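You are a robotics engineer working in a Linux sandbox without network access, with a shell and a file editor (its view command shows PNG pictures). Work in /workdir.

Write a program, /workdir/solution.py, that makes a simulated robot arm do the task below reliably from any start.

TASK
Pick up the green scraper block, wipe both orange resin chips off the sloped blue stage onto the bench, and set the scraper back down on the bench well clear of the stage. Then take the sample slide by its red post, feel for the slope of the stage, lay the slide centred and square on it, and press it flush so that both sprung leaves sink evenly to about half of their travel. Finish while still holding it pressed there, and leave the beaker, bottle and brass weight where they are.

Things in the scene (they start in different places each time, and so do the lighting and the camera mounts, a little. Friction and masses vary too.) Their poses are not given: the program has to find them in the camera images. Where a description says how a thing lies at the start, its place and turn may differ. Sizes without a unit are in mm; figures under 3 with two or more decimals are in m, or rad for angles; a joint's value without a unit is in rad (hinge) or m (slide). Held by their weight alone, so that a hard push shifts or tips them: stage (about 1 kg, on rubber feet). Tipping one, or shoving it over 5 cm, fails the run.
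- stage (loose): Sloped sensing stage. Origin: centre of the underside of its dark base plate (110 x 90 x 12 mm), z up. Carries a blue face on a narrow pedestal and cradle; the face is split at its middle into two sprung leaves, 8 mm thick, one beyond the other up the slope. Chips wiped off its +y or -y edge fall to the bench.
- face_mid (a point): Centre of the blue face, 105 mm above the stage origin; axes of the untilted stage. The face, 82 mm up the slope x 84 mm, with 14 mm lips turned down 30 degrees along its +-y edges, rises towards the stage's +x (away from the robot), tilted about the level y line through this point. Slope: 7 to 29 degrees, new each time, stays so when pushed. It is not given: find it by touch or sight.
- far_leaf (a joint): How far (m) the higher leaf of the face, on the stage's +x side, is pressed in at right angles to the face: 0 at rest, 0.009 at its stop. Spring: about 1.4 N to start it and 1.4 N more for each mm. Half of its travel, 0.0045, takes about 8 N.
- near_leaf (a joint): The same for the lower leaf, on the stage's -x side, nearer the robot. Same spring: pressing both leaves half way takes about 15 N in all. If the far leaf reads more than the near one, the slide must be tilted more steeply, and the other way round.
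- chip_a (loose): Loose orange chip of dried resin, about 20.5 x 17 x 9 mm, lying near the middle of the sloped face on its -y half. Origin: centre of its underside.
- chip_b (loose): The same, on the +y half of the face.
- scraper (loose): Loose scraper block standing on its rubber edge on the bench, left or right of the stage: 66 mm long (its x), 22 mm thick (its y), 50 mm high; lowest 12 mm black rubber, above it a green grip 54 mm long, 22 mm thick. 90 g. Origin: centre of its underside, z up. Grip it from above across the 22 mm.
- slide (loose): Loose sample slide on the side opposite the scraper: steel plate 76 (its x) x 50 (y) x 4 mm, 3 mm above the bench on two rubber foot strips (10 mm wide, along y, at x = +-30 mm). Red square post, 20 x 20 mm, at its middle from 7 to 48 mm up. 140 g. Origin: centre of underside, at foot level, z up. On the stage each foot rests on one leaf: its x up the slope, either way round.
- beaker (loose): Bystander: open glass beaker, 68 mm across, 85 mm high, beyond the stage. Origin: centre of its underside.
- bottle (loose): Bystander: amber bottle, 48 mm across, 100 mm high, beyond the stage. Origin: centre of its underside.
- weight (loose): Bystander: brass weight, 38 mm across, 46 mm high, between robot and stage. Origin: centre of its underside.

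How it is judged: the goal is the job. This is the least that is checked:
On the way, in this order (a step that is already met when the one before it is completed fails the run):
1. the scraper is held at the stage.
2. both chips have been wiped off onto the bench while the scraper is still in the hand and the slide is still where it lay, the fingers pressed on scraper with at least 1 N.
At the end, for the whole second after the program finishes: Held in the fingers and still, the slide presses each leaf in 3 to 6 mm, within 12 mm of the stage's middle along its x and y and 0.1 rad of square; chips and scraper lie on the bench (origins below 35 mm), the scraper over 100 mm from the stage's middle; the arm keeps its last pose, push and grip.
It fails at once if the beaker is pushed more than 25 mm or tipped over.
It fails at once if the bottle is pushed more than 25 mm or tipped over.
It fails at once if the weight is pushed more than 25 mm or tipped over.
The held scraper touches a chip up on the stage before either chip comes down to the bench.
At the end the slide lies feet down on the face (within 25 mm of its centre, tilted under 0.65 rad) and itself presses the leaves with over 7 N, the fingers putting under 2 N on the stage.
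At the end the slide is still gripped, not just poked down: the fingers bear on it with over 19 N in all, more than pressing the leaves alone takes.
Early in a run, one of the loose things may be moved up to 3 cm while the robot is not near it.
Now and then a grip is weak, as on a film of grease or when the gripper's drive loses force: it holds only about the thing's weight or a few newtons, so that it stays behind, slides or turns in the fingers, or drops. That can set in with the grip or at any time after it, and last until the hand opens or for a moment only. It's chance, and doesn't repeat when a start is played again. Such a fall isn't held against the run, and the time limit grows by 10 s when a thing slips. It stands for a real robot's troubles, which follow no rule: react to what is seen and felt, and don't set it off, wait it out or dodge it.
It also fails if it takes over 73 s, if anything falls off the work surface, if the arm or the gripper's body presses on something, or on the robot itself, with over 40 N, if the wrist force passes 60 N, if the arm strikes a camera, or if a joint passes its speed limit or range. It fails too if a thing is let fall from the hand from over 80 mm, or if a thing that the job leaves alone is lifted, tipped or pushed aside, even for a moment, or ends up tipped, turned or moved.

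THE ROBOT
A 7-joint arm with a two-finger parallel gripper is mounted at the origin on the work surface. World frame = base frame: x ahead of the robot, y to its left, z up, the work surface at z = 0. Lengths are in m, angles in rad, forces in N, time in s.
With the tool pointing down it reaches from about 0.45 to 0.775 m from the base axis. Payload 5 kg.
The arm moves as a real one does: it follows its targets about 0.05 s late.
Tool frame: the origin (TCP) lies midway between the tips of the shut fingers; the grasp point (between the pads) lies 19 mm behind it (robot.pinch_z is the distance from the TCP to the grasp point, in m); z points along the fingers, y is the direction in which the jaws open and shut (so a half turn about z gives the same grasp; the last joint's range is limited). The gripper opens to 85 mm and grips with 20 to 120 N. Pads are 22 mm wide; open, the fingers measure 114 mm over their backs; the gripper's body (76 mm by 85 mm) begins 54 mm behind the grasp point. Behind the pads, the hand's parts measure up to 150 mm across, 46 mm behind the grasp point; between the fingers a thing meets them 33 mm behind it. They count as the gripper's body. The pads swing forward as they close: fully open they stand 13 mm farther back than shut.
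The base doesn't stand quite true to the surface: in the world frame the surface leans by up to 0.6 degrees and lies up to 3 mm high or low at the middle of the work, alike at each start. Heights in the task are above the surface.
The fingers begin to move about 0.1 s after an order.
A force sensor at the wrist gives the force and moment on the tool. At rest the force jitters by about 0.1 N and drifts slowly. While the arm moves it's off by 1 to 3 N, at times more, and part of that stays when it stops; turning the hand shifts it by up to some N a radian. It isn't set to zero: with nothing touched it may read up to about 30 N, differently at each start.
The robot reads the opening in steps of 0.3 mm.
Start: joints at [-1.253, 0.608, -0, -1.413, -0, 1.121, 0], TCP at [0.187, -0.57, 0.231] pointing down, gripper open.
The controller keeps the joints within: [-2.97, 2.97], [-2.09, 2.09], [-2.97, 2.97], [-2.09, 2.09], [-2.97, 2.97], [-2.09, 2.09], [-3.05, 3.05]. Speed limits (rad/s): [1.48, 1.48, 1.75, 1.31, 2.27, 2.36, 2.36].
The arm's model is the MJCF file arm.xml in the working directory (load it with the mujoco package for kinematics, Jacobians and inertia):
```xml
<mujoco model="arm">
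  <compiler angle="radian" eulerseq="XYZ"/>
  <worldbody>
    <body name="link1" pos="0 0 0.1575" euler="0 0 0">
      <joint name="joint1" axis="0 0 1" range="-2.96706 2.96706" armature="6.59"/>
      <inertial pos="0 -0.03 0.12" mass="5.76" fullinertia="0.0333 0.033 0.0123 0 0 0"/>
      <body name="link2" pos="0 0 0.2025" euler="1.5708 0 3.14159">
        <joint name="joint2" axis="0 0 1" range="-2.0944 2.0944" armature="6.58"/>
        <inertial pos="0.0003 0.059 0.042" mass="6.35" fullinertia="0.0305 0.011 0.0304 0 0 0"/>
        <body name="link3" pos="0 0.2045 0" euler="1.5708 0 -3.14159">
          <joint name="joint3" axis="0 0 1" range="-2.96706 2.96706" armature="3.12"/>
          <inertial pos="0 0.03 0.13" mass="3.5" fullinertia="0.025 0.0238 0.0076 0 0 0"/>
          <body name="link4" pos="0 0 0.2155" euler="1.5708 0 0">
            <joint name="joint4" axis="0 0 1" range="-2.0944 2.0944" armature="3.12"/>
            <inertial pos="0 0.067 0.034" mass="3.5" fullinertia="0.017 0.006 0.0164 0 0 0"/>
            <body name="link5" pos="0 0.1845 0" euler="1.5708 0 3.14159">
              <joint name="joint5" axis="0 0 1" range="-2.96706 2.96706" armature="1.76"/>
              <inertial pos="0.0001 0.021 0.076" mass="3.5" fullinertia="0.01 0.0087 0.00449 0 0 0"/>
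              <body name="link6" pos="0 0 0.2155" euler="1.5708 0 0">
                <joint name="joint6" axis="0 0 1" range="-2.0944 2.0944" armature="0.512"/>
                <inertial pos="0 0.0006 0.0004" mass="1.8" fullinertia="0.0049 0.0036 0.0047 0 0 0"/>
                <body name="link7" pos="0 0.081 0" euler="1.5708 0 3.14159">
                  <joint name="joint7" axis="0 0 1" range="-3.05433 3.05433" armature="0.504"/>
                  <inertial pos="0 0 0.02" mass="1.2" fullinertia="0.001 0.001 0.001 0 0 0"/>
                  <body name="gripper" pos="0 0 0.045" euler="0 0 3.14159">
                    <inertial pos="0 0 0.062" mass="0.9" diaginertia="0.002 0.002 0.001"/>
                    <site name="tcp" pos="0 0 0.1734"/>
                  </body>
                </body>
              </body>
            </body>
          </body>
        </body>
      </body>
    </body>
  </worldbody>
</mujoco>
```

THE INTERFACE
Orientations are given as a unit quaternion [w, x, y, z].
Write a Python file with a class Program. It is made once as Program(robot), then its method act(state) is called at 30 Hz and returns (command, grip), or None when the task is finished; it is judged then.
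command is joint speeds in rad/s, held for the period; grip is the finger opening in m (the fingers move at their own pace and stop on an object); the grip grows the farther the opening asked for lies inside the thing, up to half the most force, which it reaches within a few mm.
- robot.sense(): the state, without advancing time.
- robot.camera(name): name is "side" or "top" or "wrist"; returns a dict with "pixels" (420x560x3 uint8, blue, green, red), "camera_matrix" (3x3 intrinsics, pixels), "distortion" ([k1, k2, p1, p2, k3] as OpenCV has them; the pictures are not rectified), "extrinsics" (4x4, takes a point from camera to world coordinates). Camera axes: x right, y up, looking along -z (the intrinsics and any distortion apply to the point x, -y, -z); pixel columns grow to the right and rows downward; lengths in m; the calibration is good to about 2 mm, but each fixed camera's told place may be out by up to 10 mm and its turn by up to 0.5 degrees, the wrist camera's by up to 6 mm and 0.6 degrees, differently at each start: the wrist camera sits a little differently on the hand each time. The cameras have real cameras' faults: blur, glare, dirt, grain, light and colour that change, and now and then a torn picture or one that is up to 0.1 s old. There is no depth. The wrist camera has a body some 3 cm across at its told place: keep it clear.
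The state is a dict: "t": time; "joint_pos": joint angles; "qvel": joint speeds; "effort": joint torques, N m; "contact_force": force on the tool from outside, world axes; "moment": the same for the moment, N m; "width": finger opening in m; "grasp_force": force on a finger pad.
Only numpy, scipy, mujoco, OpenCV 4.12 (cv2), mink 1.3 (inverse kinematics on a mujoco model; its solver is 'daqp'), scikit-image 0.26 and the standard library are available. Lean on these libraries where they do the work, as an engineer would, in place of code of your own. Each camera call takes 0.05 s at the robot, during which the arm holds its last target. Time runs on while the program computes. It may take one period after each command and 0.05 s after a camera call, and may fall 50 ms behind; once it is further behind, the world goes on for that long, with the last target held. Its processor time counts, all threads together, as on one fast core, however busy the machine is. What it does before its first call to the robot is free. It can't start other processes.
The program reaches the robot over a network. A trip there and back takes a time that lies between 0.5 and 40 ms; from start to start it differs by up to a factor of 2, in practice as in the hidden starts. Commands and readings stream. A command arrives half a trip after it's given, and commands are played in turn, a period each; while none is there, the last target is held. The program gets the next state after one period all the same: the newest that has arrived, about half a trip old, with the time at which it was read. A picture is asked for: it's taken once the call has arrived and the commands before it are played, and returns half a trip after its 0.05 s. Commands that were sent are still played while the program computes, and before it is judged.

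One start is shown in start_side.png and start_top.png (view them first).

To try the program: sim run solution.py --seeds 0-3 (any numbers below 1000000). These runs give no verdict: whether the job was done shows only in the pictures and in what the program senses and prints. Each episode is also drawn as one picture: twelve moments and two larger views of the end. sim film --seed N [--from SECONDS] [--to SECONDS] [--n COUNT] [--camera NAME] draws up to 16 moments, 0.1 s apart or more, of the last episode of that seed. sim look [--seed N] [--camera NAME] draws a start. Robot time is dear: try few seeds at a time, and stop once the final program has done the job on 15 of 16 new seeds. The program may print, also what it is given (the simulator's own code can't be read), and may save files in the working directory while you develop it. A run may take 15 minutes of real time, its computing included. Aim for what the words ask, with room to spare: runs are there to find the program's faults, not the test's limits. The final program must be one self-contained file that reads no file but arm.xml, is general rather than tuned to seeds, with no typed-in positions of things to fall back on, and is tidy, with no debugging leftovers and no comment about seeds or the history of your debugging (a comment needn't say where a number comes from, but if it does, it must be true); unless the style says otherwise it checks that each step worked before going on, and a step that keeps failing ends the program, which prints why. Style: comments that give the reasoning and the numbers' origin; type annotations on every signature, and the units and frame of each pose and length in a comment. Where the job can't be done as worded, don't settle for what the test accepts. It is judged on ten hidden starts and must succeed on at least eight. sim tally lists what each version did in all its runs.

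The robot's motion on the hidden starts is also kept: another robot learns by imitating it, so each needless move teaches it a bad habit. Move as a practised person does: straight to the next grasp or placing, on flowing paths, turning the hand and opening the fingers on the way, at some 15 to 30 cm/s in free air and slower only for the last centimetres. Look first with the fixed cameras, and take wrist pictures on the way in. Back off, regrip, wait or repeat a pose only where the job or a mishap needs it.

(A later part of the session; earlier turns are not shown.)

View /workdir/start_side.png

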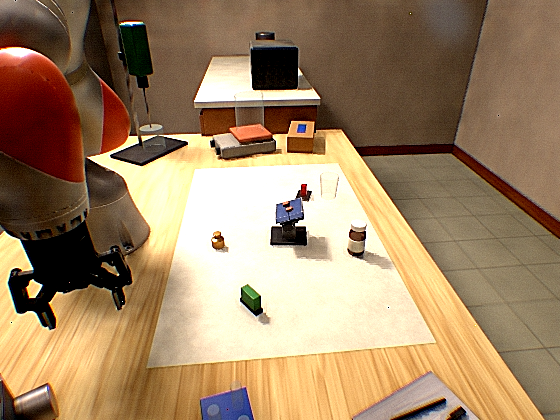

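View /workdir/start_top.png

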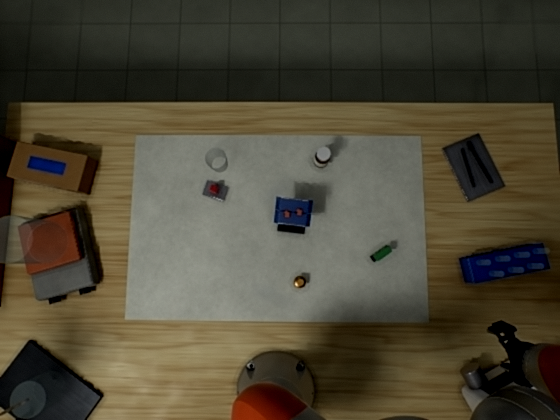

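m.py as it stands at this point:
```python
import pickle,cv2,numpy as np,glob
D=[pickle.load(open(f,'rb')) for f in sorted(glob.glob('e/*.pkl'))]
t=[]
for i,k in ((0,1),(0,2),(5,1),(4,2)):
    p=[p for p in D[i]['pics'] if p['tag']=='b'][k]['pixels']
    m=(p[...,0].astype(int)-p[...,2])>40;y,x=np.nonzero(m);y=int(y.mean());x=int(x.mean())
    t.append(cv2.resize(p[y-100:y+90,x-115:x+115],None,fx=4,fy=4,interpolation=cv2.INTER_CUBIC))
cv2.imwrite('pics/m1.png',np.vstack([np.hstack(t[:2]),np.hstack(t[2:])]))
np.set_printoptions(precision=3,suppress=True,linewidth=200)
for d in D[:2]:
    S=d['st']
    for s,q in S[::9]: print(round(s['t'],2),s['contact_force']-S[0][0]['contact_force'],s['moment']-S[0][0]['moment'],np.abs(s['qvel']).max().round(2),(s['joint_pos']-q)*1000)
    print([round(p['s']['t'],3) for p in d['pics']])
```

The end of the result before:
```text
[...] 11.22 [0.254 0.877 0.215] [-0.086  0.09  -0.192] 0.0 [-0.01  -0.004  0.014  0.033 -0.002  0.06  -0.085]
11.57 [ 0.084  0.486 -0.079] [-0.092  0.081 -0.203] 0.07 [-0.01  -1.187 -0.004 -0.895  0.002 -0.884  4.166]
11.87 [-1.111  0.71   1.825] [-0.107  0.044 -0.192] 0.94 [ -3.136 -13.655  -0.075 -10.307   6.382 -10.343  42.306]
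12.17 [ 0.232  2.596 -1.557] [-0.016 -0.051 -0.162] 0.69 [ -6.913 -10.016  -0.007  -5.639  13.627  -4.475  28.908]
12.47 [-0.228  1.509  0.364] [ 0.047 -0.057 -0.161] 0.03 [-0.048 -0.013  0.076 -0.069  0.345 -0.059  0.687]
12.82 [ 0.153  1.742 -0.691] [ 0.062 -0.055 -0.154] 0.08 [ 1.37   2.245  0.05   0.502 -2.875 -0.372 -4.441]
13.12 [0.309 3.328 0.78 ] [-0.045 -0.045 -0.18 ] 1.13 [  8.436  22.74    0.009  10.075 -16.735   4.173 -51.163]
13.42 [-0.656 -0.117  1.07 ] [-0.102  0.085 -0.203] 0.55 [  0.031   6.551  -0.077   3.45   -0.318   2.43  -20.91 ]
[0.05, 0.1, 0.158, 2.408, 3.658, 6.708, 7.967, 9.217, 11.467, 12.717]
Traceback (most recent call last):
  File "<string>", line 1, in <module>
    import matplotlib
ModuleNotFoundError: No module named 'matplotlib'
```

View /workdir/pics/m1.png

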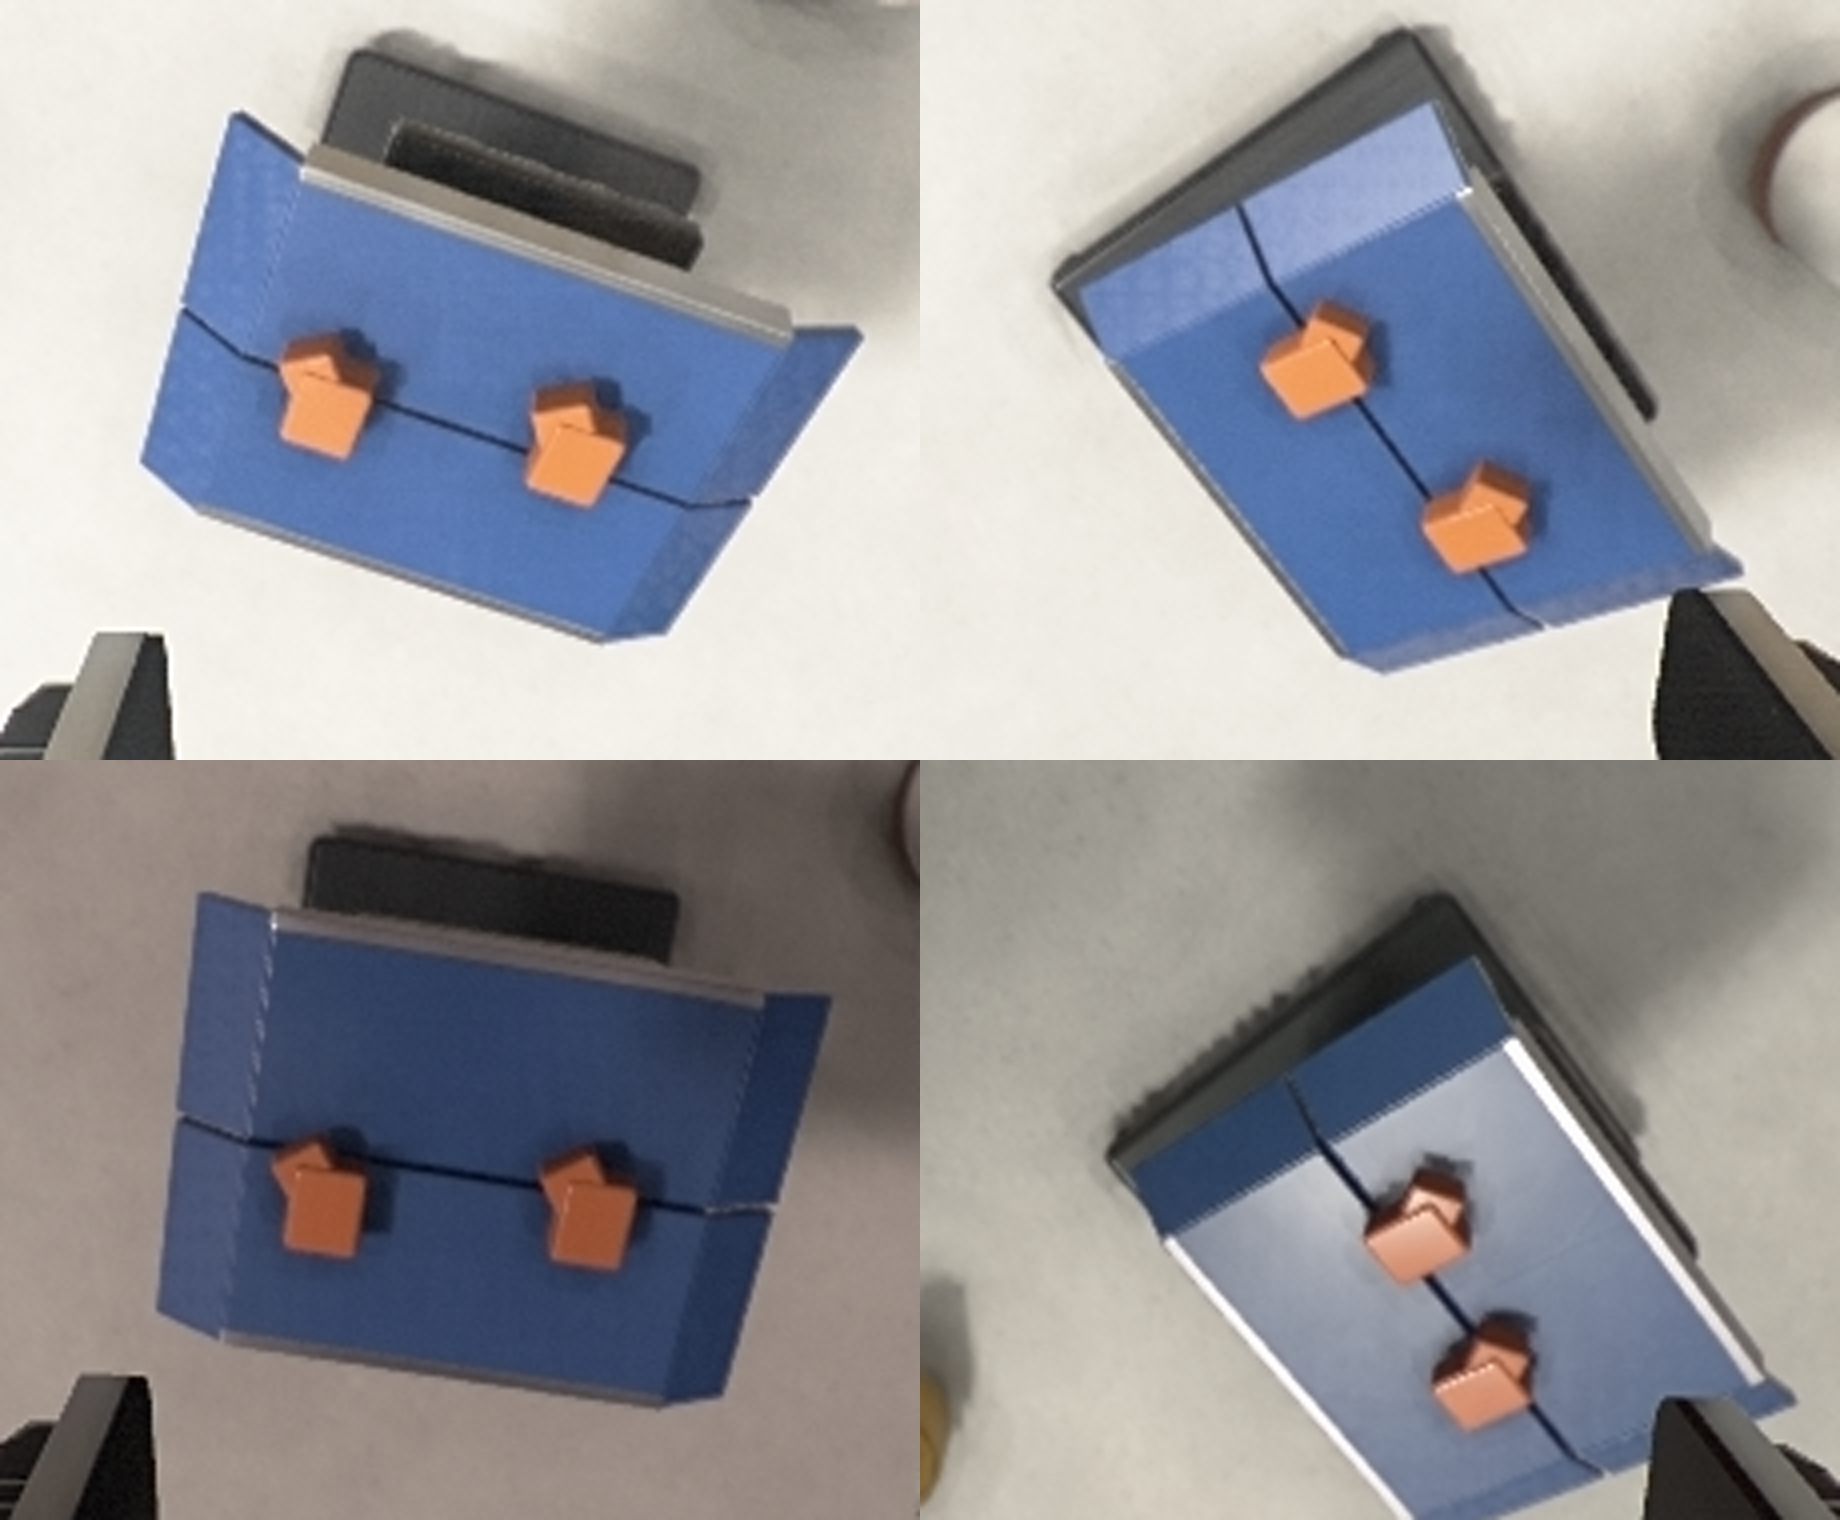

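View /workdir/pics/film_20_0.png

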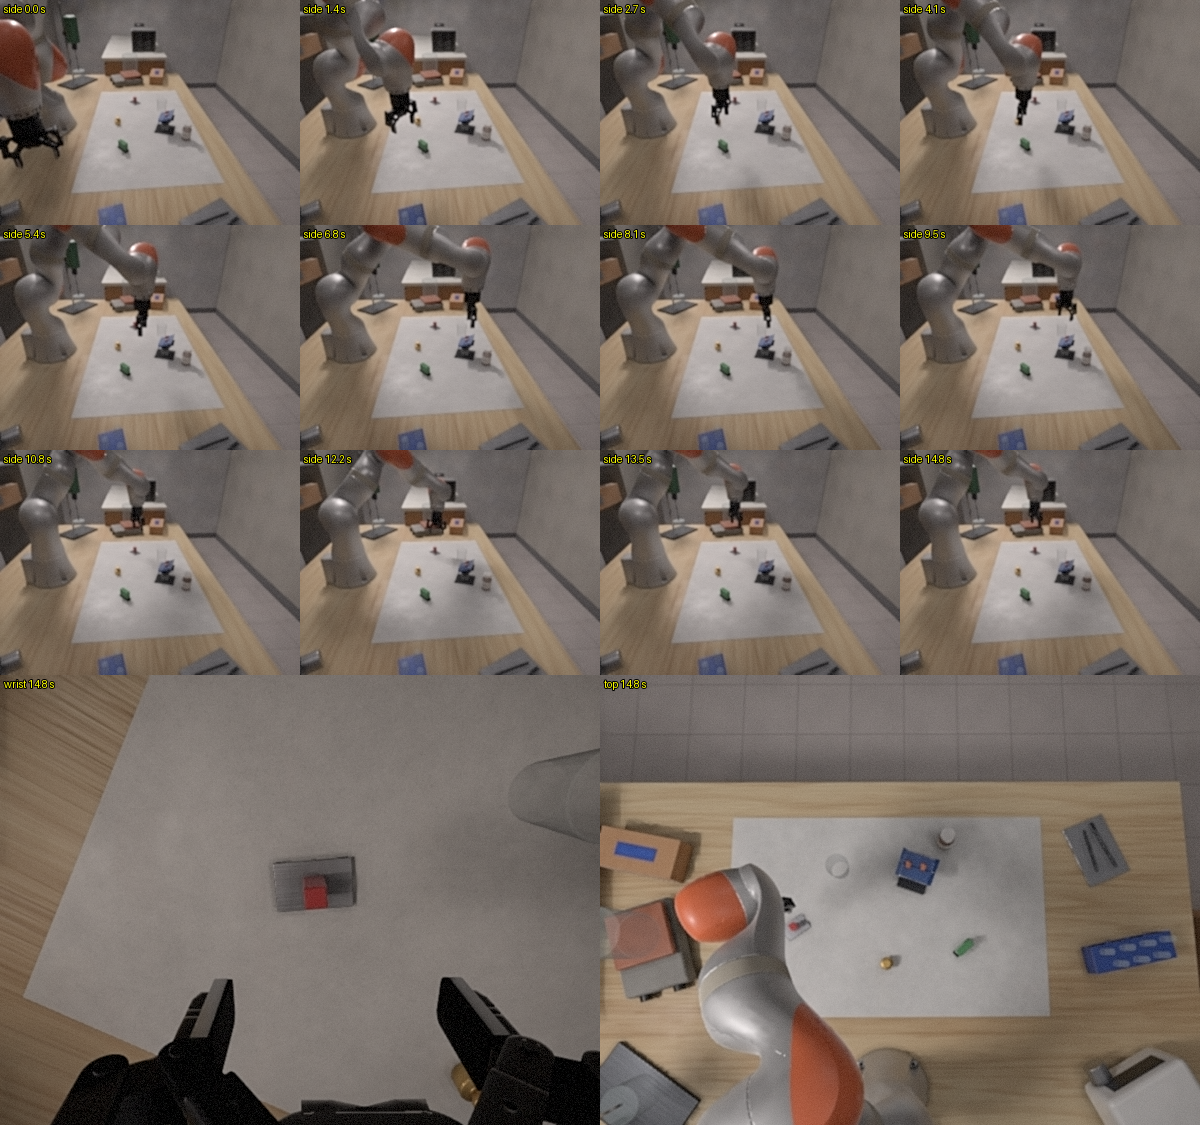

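```bash
cd /workdir; mkdir -p src; cat > src/vision.py <<'E'
from __future__ import annotations

from collections import deque
from dataclasses import dataclass
from itertools import product
from typing import Any, Callable, Generator, Sequence

import cv2
import mink
import mujoco
import numpy as np
from scipy.optimize import least_squares
from scipy.spatial.transform import Rotation

cv2.setNumThreads(1)  # all threads are charged to the program, so more of them gain nothing

Array = np.ndarray

# ---------------------------------------------------------------------------------------------
# Geometry
# ---------------------------------------------------------------------------------------------


def frame(x: float = 0.0, y: float = 0.0, z: float = 0.0, yaw: float = 0.0, rise: float = 0.0) -> Array:
    """4x4 frame at x, y, z (m), turned by yaw about z, its x axis then raised by `rise` (rad)."""
    cy, sy, cr, sr = np.cos(yaw), np.sin(yaw), np.cos(rise), np.sin(rise)
    return np.array([[cy * cr, -sy, -cy * sr, x], [sy * cr, cy, -sy * sr, y], [sr, 0, cr, z], [0, 0, 0, 1.0]])


def apply(transform: Array, points: Any) -> Array:
    """Points (..., 3; m) carried through a 4x4 transform."""
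    return np.asarray(points, float) @ transform[:3, :3].T + transform[:3, 3]


def wrap(angle: float, period: float = 2 * np.pi) -> float:
    """The equivalent angle nearest to zero (rad)."""
    return (angle + period / 2) % period - period / 2


def corners(box: Array) -> Array:
    """The eight corners of a box given as [lowest corner, highest corner] (m)."""
    return np.array(list(product(*box.T)))


FLIP = np.diag([1.0, -1.0, -1.0, 1.0])

GRIP_BOX = np.array([[-0.027, -0.011, 0.012], [0.027, 0.011, 0.050]])
RUBBER_BOX = np.array([[-0.033, -0.011, 0.0], [0.033, 0.011, 0.012]])
POST_BOX = np.array([[-0.010, -0.010, 0.007], [0.010, 0.010, 0.048]])
PLATE_BOX = np.array([[-0.038, -0.025, 0.003], [0.038, 0.025, 0.007]])
FACE_HEIGHT = 0.105
FACE_X, FACE_Y = 0.041, 0.042
LIP_Y, LIP_Z = FACE_Y + 0.014 * np.cos(np.pi / 6), -0.007
TRIM_X = 0.039
PAD_X, PAD_Y, PAD_Z, PAD_T = 0.011, 0.0427, 0.013, 0.0065

BLUE, GREEN, RED, DARK, STEP, GROOVE = range(6)


class View:
    """One picture, white-balanced, with the geometry of the camera that took it."""

    def __init__(self, shot: dict[str, Array], mount_error: Array = np.eye(4)) -> None:
        self.pose = shot["extrinsics"] @ mount_error @ FLIP
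        self.matrix, self.distortion = shot["camera_matrix"], shot["distortion"]
        pixels = shot["pixels"]
        white = np.median(pixels[120:320:6, 140:420:6].reshape(-1, 3), axis=0) + 1.0
        self.image = cv2.GaussianBlur(pixels.astype(np.float32) / white.astype(np.float32), (0, 0), 0.8)
        self.hidden = np.zeros(pixels.shape[:2], np.uint8)

    def project(self, points: Array) -> Array:
        """Pixels (..., 2) of world points (..., 3; m)."""
        local = (points - self.pose[:3, 3]) @ self.pose[:3, :3]
        depth = np.maximum(local[..., 2], 0.01)
        x, y = local[..., 0] / depth, local[..., 1] / depth
        k1, k2, p1, p2, k3 = self.distortion
        r2 = np.minimum(x * x + y * y, 1.5)
        radial = 1 + r2 * (k1 + r2 * (k2 + r2 * k3))
        u = x * radial + 2 * p1 * x * y + p2 * (r2 + 2 * x * x)
        v = y * radial + 2 * p2 * x * y + p1 * (r2 + 2 * y * y)
        return np.stack([u, v], -1) * self.matrix[[0, 1], [0, 1]] + self.matrix[:2, 2]

    def sample(self, pixels: Array) -> Array:
        return cv2.remap(self.image, pixels.astype(np.float32), None, cv2.INTER_LINEAR, borderMode=cv2.BORDER_REPLICATE)

    def sees(self, pixels: Array) -> Array:
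        rows, cols = self.hidden.shape
        u, v = np.moveaxis(np.rint(pixels).astype(int), -1, 0)
        inside = (u > 3) & (u < cols - 4) & (v > 3) & (v < rows - 4)
        return inside & (self.hidden[v.clip(0, rows - 1), u.clip(0, cols - 1)] == 0)

    def hide(self, points: Array) -> None:
        hull = cv2.convexHull(np.rint(self.project(points)).astype(np.int32))
        cv2.fillConvexPoly(self.hidden, hull, 1)
        cv2.polylines(self.hidden, [hull], True, 1, 7)


def tint(colours: Array, kind: int) -> Array:
    """How strongly blue, green or red the colours (..., 3) are: 0 for greys, about 0.6 for paint."""
    blue, green, red = np.moveaxis(colours, -1, 0)
    lead = {BLUE: blue - np.maximum(green, red), GREEN: green - np.maximum(blue, red),
            RED: red - green - np.maximum(green - blue, 0)}[kind]
    return lead / (np.maximum(np.maximum(blue, green), red) + 0.15)


def line(start: Any, end: Any, outward: Any, kind: int, step: float = 0.004) -> Array:
    """Edge samples, a row each: point (m), direction along, direction outward, kind."""
    start, end = np.asarray(start, float), np.asarray(end, float)
    length = np.linalg.norm(end - start)
    count = max(2, round(length / step))
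    share = (np.arange(count)[:, None] + 1) / (count + 1)
    rest = np.r_[(end - start) / length, outward, kind]
    return np.hstack([start + share * (end - start), np.tile(rest, (count, 1))])


def outline(box: Array, eye: Array, kind: int, step: float = 0.004) -> Array:
    """Edge samples on the silhouette of a box seen from `eye` (m, box's frame)."""
    facing = np.array([eye < box[0], eye > box[1]])
    rows = []
    for along, side_a, side_b in product(range(3), range(2), range(2)):
        a, b = (along + 1) % 3, (along + 2) % 3
        if facing[side_a, a] != facing[side_b, b]:
            ends, outward = box.copy(), np.zeros(3)
            ends[:, a], ends[:, b] = box[side_a, a], box[side_b, b]
            outward[a], outward[b] = 2 * side_a - 1, 2 * side_b - 1
            rows.append(line(*ends, outward, kind, step))
    return np.vstack(rows)


def face_edges(eye: Array) -> Array:
    rows = [line([0, -FACE_Y, 0], [0, FACE_Y, 0], [1, 0, 0], GROOVE)]
    for s in (-1, 1):
        rows += [line([-FACE_X, s * LIP_Y, LIP_Z], [FACE_X, s * LIP_Y, LIP_Z], [0, s, -0.5], BLUE, 0.003),
                 line([s * TRIM_X, -FACE_Y, 0], [s * TRIM_X, FACE_Y, 0], [s, 0, 0], BLUE),
                 line([0, s * FACE_Y, 0], [0, s * LIP_Y, LIP_Z], [1, 0, 0], GROOVE)]
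        rows += [line([e * FACE_X, s * FACE_Y, 0], [e * FACE_X, s * LIP_Y, LIP_Z], [e, 0, 0], BLUE) for e in (-1, 1)]
    return np.vstack(rows)


def scraper_edges(eye: Array) -> Array:
    return outline(GRIP_BOX, eye, GREEN, 0.003)


def slide_edges(eye: Array) -> Array:
    return np.vstack([outline(POST_BOX, eye, RED, 0.002), outline(PLATE_BOX, eye, STEP, 0.005)])


def finger_edges(eye: Array) -> Array:
    rows = []
    for s in (-1, 1):
        inner, outer = s * PAD_Y, s * (PAD_Y + PAD_T)
        rows += [line([PAD_X, inner, PAD_Z], [PAD_X, outer, PAD_Z], [0, 0, -1], DARK, 0.001),
                 line([PAD_X, inner, PAD_Z], [-PAD_X, inner, PAD_Z], [0, -s, -1], DARK, 0.002),
                 line([-PAD_X, inner, PAD_Z], [-PAD_X, inner, PAD_Z + 0.030], [-1, -s, 0], DARK, 0.003),
                 line([PAD_X, outer, PAD_Z], [PAD_X, outer, PAD_Z + 0.012], [1, s, 0], DARK, 0.002)]
    return np.vstack(rows)


EDGE_COLOURS = np.array([[1, -0.5, -0.5], [-0.5, 1, -0.5], [-0.5, -0.5, 1], [-1 / 3] * 3, [1 / 3] * 3, [1 / 3] * 3], np.float32)


def edge_pixels(view: View, pose: Array, edges: Array) -> tuple[Array, Array]:
    points = apply(pose, edges[:, :3])
    here, ahead, out = view.project(points + 1e-3 * np.stack([0 * points, edges[:, 3:6], edges[:, 6:9]]) @ pose[:3, :3].T)
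    normal = (ahead - here)[:, ::-1] * [1, -1]
    normal /= np.linalg.norm(normal, axis=1, keepdims=True) + 1e-9
    return here, normal * np.sign(np.sum(normal * (out - here), 1, keepdims=True))


def edge_response(view: View, pixels: Array, normal: Array, kinds: Array, reach: int) -> Array:
    offsets = np.arange(-reach - 2, reach + 3)
    colours = view.sample(pixels[:, None] + offsets[None, :, None] * normal[:, None])
    level = np.einsum("nsc,nc->ns", colours, EDGE_COLOURS[kinds])
    drop = level[:, 1:-3] - level[:, 3:-1]
    dip = np.minimum(level[:, :-4], level[:, 4:]) - level[:, 2:-2]
    kinds = kinds[:, None]
    return np.where(kinds == GROOVE, dip, np.where(kinds == STEP, np.abs(drop), drop))


@dataclass
class Fit:
    values: Array
    support: float
    seen: float


FAINT_EDGE = 0.025


def best_guess(view: View, model: Callable[[Array], Array], place: Callable[[Array], Array], guesses: Sequence[Array]) -> Array:
    scores = []
    for guess in guesses:
        pose = place(guess)
        edges = model(apply(np.linalg.inv(pose), view.pose[:3, 3]))
        pixels, normal = edge_pixels(view, pose, edges)
        strength = edge_response(view, pixels, normal, edges[:, 9].astype(int), 2).max(1)
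        scores.append(np.mean(np.clip(strength, 0, 0.12) * view.sees(pixels)))
    return guesses[int(np.argmax(scores))]


def fit_edges(view: View, model: Callable[[Array], Array], place: Callable[[Array], Array], start: Array,
              prior: Array, spread: Array, reaches: Sequence[int] = (10, 5, 3)) -> Fit:
    values = np.array(start, float)
    for reach in reaches:
        pose = place(values)
        edges = model(apply(np.linalg.inv(pose), view.pose[:3, 3]))
        pixels, normal = edge_pixels(view, pose, edges)
        seen = view.sees(pixels)
        if seen.sum() < 10:
            return Fit(values, 0.0, 0.0)
        edges, pixels, normal = edges[seen], pixels[seen], normal[seen]
        response = edge_response(view, pixels, normal, edges[:, 9].astype(int), reach + 1)
        offsets = np.arange(-reach, reach + 1)
        peak = np.argmax(response[:, 1:-1] * (1 - 0.4 * (offsets / reach) ** 2), 1)
        before, top, after = np.take_along_axis(response, peak[:, None] + np.arange(3), 1).T
        shift = offsets[peak] + np.clip(0.5 * (after - before) / np.maximum(2 * top - before - after, 1e-6), -1, 1)
        found = pixels + shift[:, None] * normal
        weight = np.clip(top / FAINT_EDGE - 0.7, 0, 1) * np.where(edges[:, 9] == STEP, 0.5, 1.0)

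        def misses(trial: Array) -> Array:
            return np.sum((view.project(apply(place(trial), edges[:, :3])) - found) * normal, 1)

        values = least_squares(lambda trial: np.r_[weight * misses(trial), (trial - prior) / spread], values,
                               loss="cauchy", f_scale=reach / 4, x_scale=spread, ftol=1e-3, max_nfev=12).x
    fit = Fit(values, float(np.mean((np.abs(misses(values)) < 1.5) & (top > FAINT_EDGE))), float(seen.mean()))
    fit.dbg = (view.project(apply(place(values), edges[:, :3])), found, weight, edges, misses(values), normal)
    return fit


def nudge(values: Array) -> Array:
    transform = np.eye(4)
    transform[:3, :3], transform[:3, 3] = Rotation.from_rotvec(values[3:]).as_matrix(), values[:3]
    return transform
E
cat > t1.py <<'E'
import sys;sys.path.insert(0,'src')
import vision as V
from vision import *
import pickle,glob,time
np.set_printoptions(precision=2,suppress=True,linewidth=200)
D=[pickle.load(open(f,'rb')) for f in sorted(glob.glob('e/*.pkl'))]
m=mujoco.MjModel.from_xml_path('arm.xml');dd=mujoco.MjData(m)
def hand(q):
    dd.qpos[:]=q;mujoco.mj_kinematics(m,dd);T=np.eye(4);T[:3,:3]=dd.site_xmat[0].reshape(3,3);T[:3,3]=dd.site_xpos[0];return T@FLIP
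def calib(c):
    v=View(c);H=hand(c['s']['joint_pos']);E=c['extrinsics'];rel=np.linalg.inv(E)@H
    place=lambda a:E@np.linalg.inv(nudge(a))@rel
    g=[np.array([x,y,0,0,0,0])*1e-3 for x in range(-8,9,2) for y in range(-10,11,2)]
    e=finger_edges(0);mod=lambda eye:e
    return v,fit_edges(v,mod,place,best_guess(v,mod,place,g),np.zeros(6),np.array([.004]*3+[.005]*3),(6,4,3))
def draw(v,f,z=4,h=80,w=110):
    u,fo,wt,*_=f.dbg;c=u.mean(0).astype(int);M=np.array([[z,0,z*(w-c[0])],[0,z,z*(h-c[1])]],float)
    im=cv2.warpAffine((v.image*170).clip(0,255).astype('u1'),M,(2*w*z,2*h*z),flags=cv2.INTER_CUBIC)
    for a,b,ww in zip(u,fo,wt):
        if ww>.1: cv2.circle(im,tuple((b*z+M[:,2]).round().astype(int)),1,(255,0,255),-1)
        cv2.circle(im,tuple((a*z+M[:,2]).round().astype(int)),1,(0,255,255),-1)
    return im
def blob(v,kind,xy,z,rad):
    g=np.arange(-.11,.11,.002);P=np.stack(np.broadcast_arrays(xy[0]+g[:,None],xy[1]+g[None],z),-1)
    t=tint(v.sample(v.project(P)),kind);mk=t>.4*np.percentile(t,99.5)
    n,l,st,ce=cv2.connectedComponentsWithStats(cv2.morphologyEx(mk.astype('u1'),cv2.MORPH_CLOSE,np.ones((3,3))));k=1+st[1:,4].argmax()
    return P[l==k][:,:2]
if __name__=='__main__':
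  ims=[];im2=[];out=[]
  for d in D:
    P=d['pics'];t=time.process_time();v,f=calib(P[2]);print('mount',f.values*1e3,f.support,time.process_time()-t, [calib(p)[1].values[:3]*1e3 for p in P[3:5]]);ims.append(draw(v,f,3,40,130));M=nudge(f.values)
    o=[(P[2],None,f)];out.append(o)
    for p in P[3:]:
        t=time.process_time();v=View(p,M);n=p['tag'];xy=d['out'][n]
        if n=='b':
            pts=blob(v,BLUE,xy,.105,0);(x,y),(a,b),an=cv2.minAreaRect(pts.astype('f'));yaw=wrap(np.radians(an),np.pi/2)
            s=np.array([x,y,.105,yaw,.3]);f=fit_edges(v,face_edges,lambda a:frame(*a),s,s,np.array([.05,.05,.004,1,.5]),(14,8,4,3))
        else:
            pts=blob(v,GREEN if n=='g' else RED,xy,.031 if n=='g' else .0275,0);x,y=pts.mean(0)
            mod=scraper_edges if n=='g' else slide_edges;pl=lambda a:frame(*a)
            s=best_guess(v,mod,pl,[np.array([x,y,0,a]) for a in np.radians(np.arange(0,180,6))])
            f=fit_edges(v,mod,pl,s,s,np.array([.05,.05,.003,1]),(6,4,3))
        o.append((p,n,f))
        print('  ',n,f.values[:3]*1e3,np.degrees(f.values[3:]),round(f.support,2),round(time.process_time()-t,3))
        if d in (D[0],D[4]) if False else (d is D[0] or d is D[4]): im2.append(draw(v,f,2,90,115) if n=='b' else draw(v,f,5,36,46))
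  cv2.imwrite('pics/m1.png',np.vstack([np.hstack(ims[i:i+2]) for i in range(0,8,2)]))
  im2+=[0*im2[0]]*2
  cv2.imwrite('pics/m2.png',np.vstack([np.hstack(im2[i:i+4]) for i in range(0,16,4)]))
  pickle.dump(out,open('fits.pkl','wb'))
E
python t1.py
```

View /workdir/pics/m1.png

View /workdir/pics/m2.png

```text
mount [ -0.47   5.23  -3.36   1.05   0.49 -23.9 ] 0.8787878787878788 0.03555202000000013 [array([-0.54,  5.22, -2.65]), array([-0.59,  5.32, -2.72])]
   g [ 402.59 -243.15  -10.23] [131.24] 0.86 0.027
   g [ 400.   -246.06   -9.93] [130.09] 0.84 0.024
   b [647.69 -89.8  108.65] [-20.8   26.51] 0.88 0.018
   b [646.04 -88.22 108.18] [-20.6   26.84] 0.89 0.018
   b [644.63 -86.09 107.85] [-20.7   27.48] 0.84 0.018
   r [477.84 278.28  -8.58] [123.67] 0.9 0.03
   r [478.05 271.74 -14.41] [124.07] 0.84 0.031
mount [ 3.97  3.13 -2.74  1.92 -1.36 -4.42] 0.7727272727272727 0.034659919999999955 [array([ 4.04,  3.37, -1.88]), array([ 4.04,  3.38, -2.06])]
   r [ 570.77 -300.43  -13.  ] [170.23] 0.89 0.03
   r [ 568.38 -304.3   -11.95] [171.47] 0.82 0.031
   b [627.13  65.56 111.04] [17.22 15.62] 0.87 0.018
   b [625.94  67.32 109.03] [17.8 17.3] 0.94 0.017
   b [625.27  69.4  108.8 ] [17.98 16.74] 0.86 0.017
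   g [460.79 132.06 -16.71] [27.09] 0.91 0.025
   g [464.01 130.98  -8.87] [27.09] 1.0 0.025
mount [ 0.04  5.48 -1.41  1.46  1.15 -9.2 ] 0.7878787878787878 0.03220496000000006 [array([ 0.03,  5.68, -0.61]), array([ 0.04,  5.71, -0.7 ])]
   r [ 505.29 -304.46  -15.95] [0.53] 0.82 0.031
   r [ 506.04 -307.75   -8.51] [0.4] 1.0 0.032
   b [550.64  56.74 107.34] [-17.68  22.42] 0.83 0.017
   b [549.51  58.42 107.58] [-17.35  22.89] 0.86 0.019
   b [548.98  60.69 108.16] [-17.42  23.89] 0.82 0.018
   g [588.64 309.66 -10.59] [129.65] 1.0 0.024
   g [589.84 307.39 -10.  ] [129.82] 0.97 0.024
mount [  1.     1.76  -5.42   1.65   0.3  -19.69] 0.803030303030303 0.033665369999999806 [array([ 0.98,  1.99, -4.59]), array([ 1.02,  1.98, -4.63])]
   g [ 539.94 -361.03  -14.38] [131.26] 0.91 0.023
   g [ 540.27 -364.41   -9.12] [131.01] 0.89 0.023
   b [492.06  33.19 109.12] [ 1.67 13.21] 0.84 0.017
   b [490.29  35.23 108.5 ] [ 1.9  13.23] 0.87 0.017
   b [490.15  37.66 109.53] [ 2.37 11.87] 0.74 0.017
   r [570.87 313.55 -11.31] [127.36] 0.65 0.027
   r [572.52 310.53 -11.78] [129.65] 0.7 0.029
mount [  1.06  -0.72   1.12   0.39   0.4  -20.78] 0.8181818181818182 0.033563619999999794 [array([ 1.01, -0.62,  1.91]), array([ 1.02, -0.6 ,  1.84])]
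   g [ 477.97 -362.62  -11.44] [96.36] 0.86 0.025
   g [ 478.42 -364.76   -6.19] [95.85] 1.0 0.027
   b [543.88 -80.15 108.69] [-17.84  22.61] 0.89 0.017
   b [543.55 -78.45 109.43] [-17.64  21.24] 0.85 0.017
   b [535.27 -95.62  97.96] [-17.29  17.81] 0.43 0.018
   r [538.63 249.25 -15.39] [135.27] 0.89 0.029
   r [540.63 245.58 -14.14] [137.39] 0.84 0.03
mount [ -0.5   -3.07  -1.58   0.3    1.12 -12.25] 0.803030303030303 0.03215845999999978 [array([-0.69, -3.01, -0.76]), array([-0.72, -2.98, -0.85])]
   r [ 529.05 -292.79  -20.3 ] [13.52] 0.67 0.032
   r [ 530.5  -296.15   -9.18] [15.35] 0.99 0.032
   b [638.95 -35.11 108.67] [-10.07  10.45] 0.91 0.017
   b [636.8  -33.04 108.25] [-9.71 12.85] 0.94 0.017
   b [636.78 -30.68 109.14] [-9.25 11.73] 0.87 0.018
   g [457.31 310.23 -14.37] [16.51] 0.88 0.024
   g [460.23 310.6   -7.31] [15.59] 1.0 0.026
mount [ 0.37  3.83 -5.76  0.7  12.17 -2.31] 0.7272727272727273 0.03798441999999991 [array([-1.76, -9.77, -2.35]), array([-0.58,  0.93, -5.8 ])]
   r [ 598.73 -231.65  -19.1 ] [53.42] 0.83 0.031
   r [ 598.39 -235.3   -11.51] [52.23] 0.75 0.032
   b [484.23  49.96 113.53] [-5.5  28.27] 0.88 0.018
   b [483.37  51.43 110.55] [-5.34 27.58] 0.9 0.018
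   b [481.86  54.42 110.74] [-5.35 28.27] 0.87 0.017
   g [594.45 212.03  -6.28] [128.37] 0.88 0.026
   g [592.52 206.24   2.44] [158.99] 0.39 0.026
mount [ 1.85  1.21 -3.69  1.86 -0.48 -6.96] 0.7878787878787878 0.03384644000000003 [array([ 1.75,  1.36, -2.85]), array([  1.82, -10.39,  -0.01])]
   r [ 519.76 -405.07  -16.16] [18.26] 0.8 0.029
   r [ 543.   -400.57  -10.36] [16.19] 0.75 0.028
   b [552.92 120.42 109.69] [-11.52  16.87] 0.88 0.018
   b [552.67 122.51 109.37] [-11.42  17.57] 0.88 0.019
   b [552.35 124.3  108.83] [-11.1   18.18] 0.75 0.018
   g [410.46 270.58  -8.04] [136.95] 1.0 0.022
   g [411.89 268.29  -8.15] [136.81] 0.95 0.024
```

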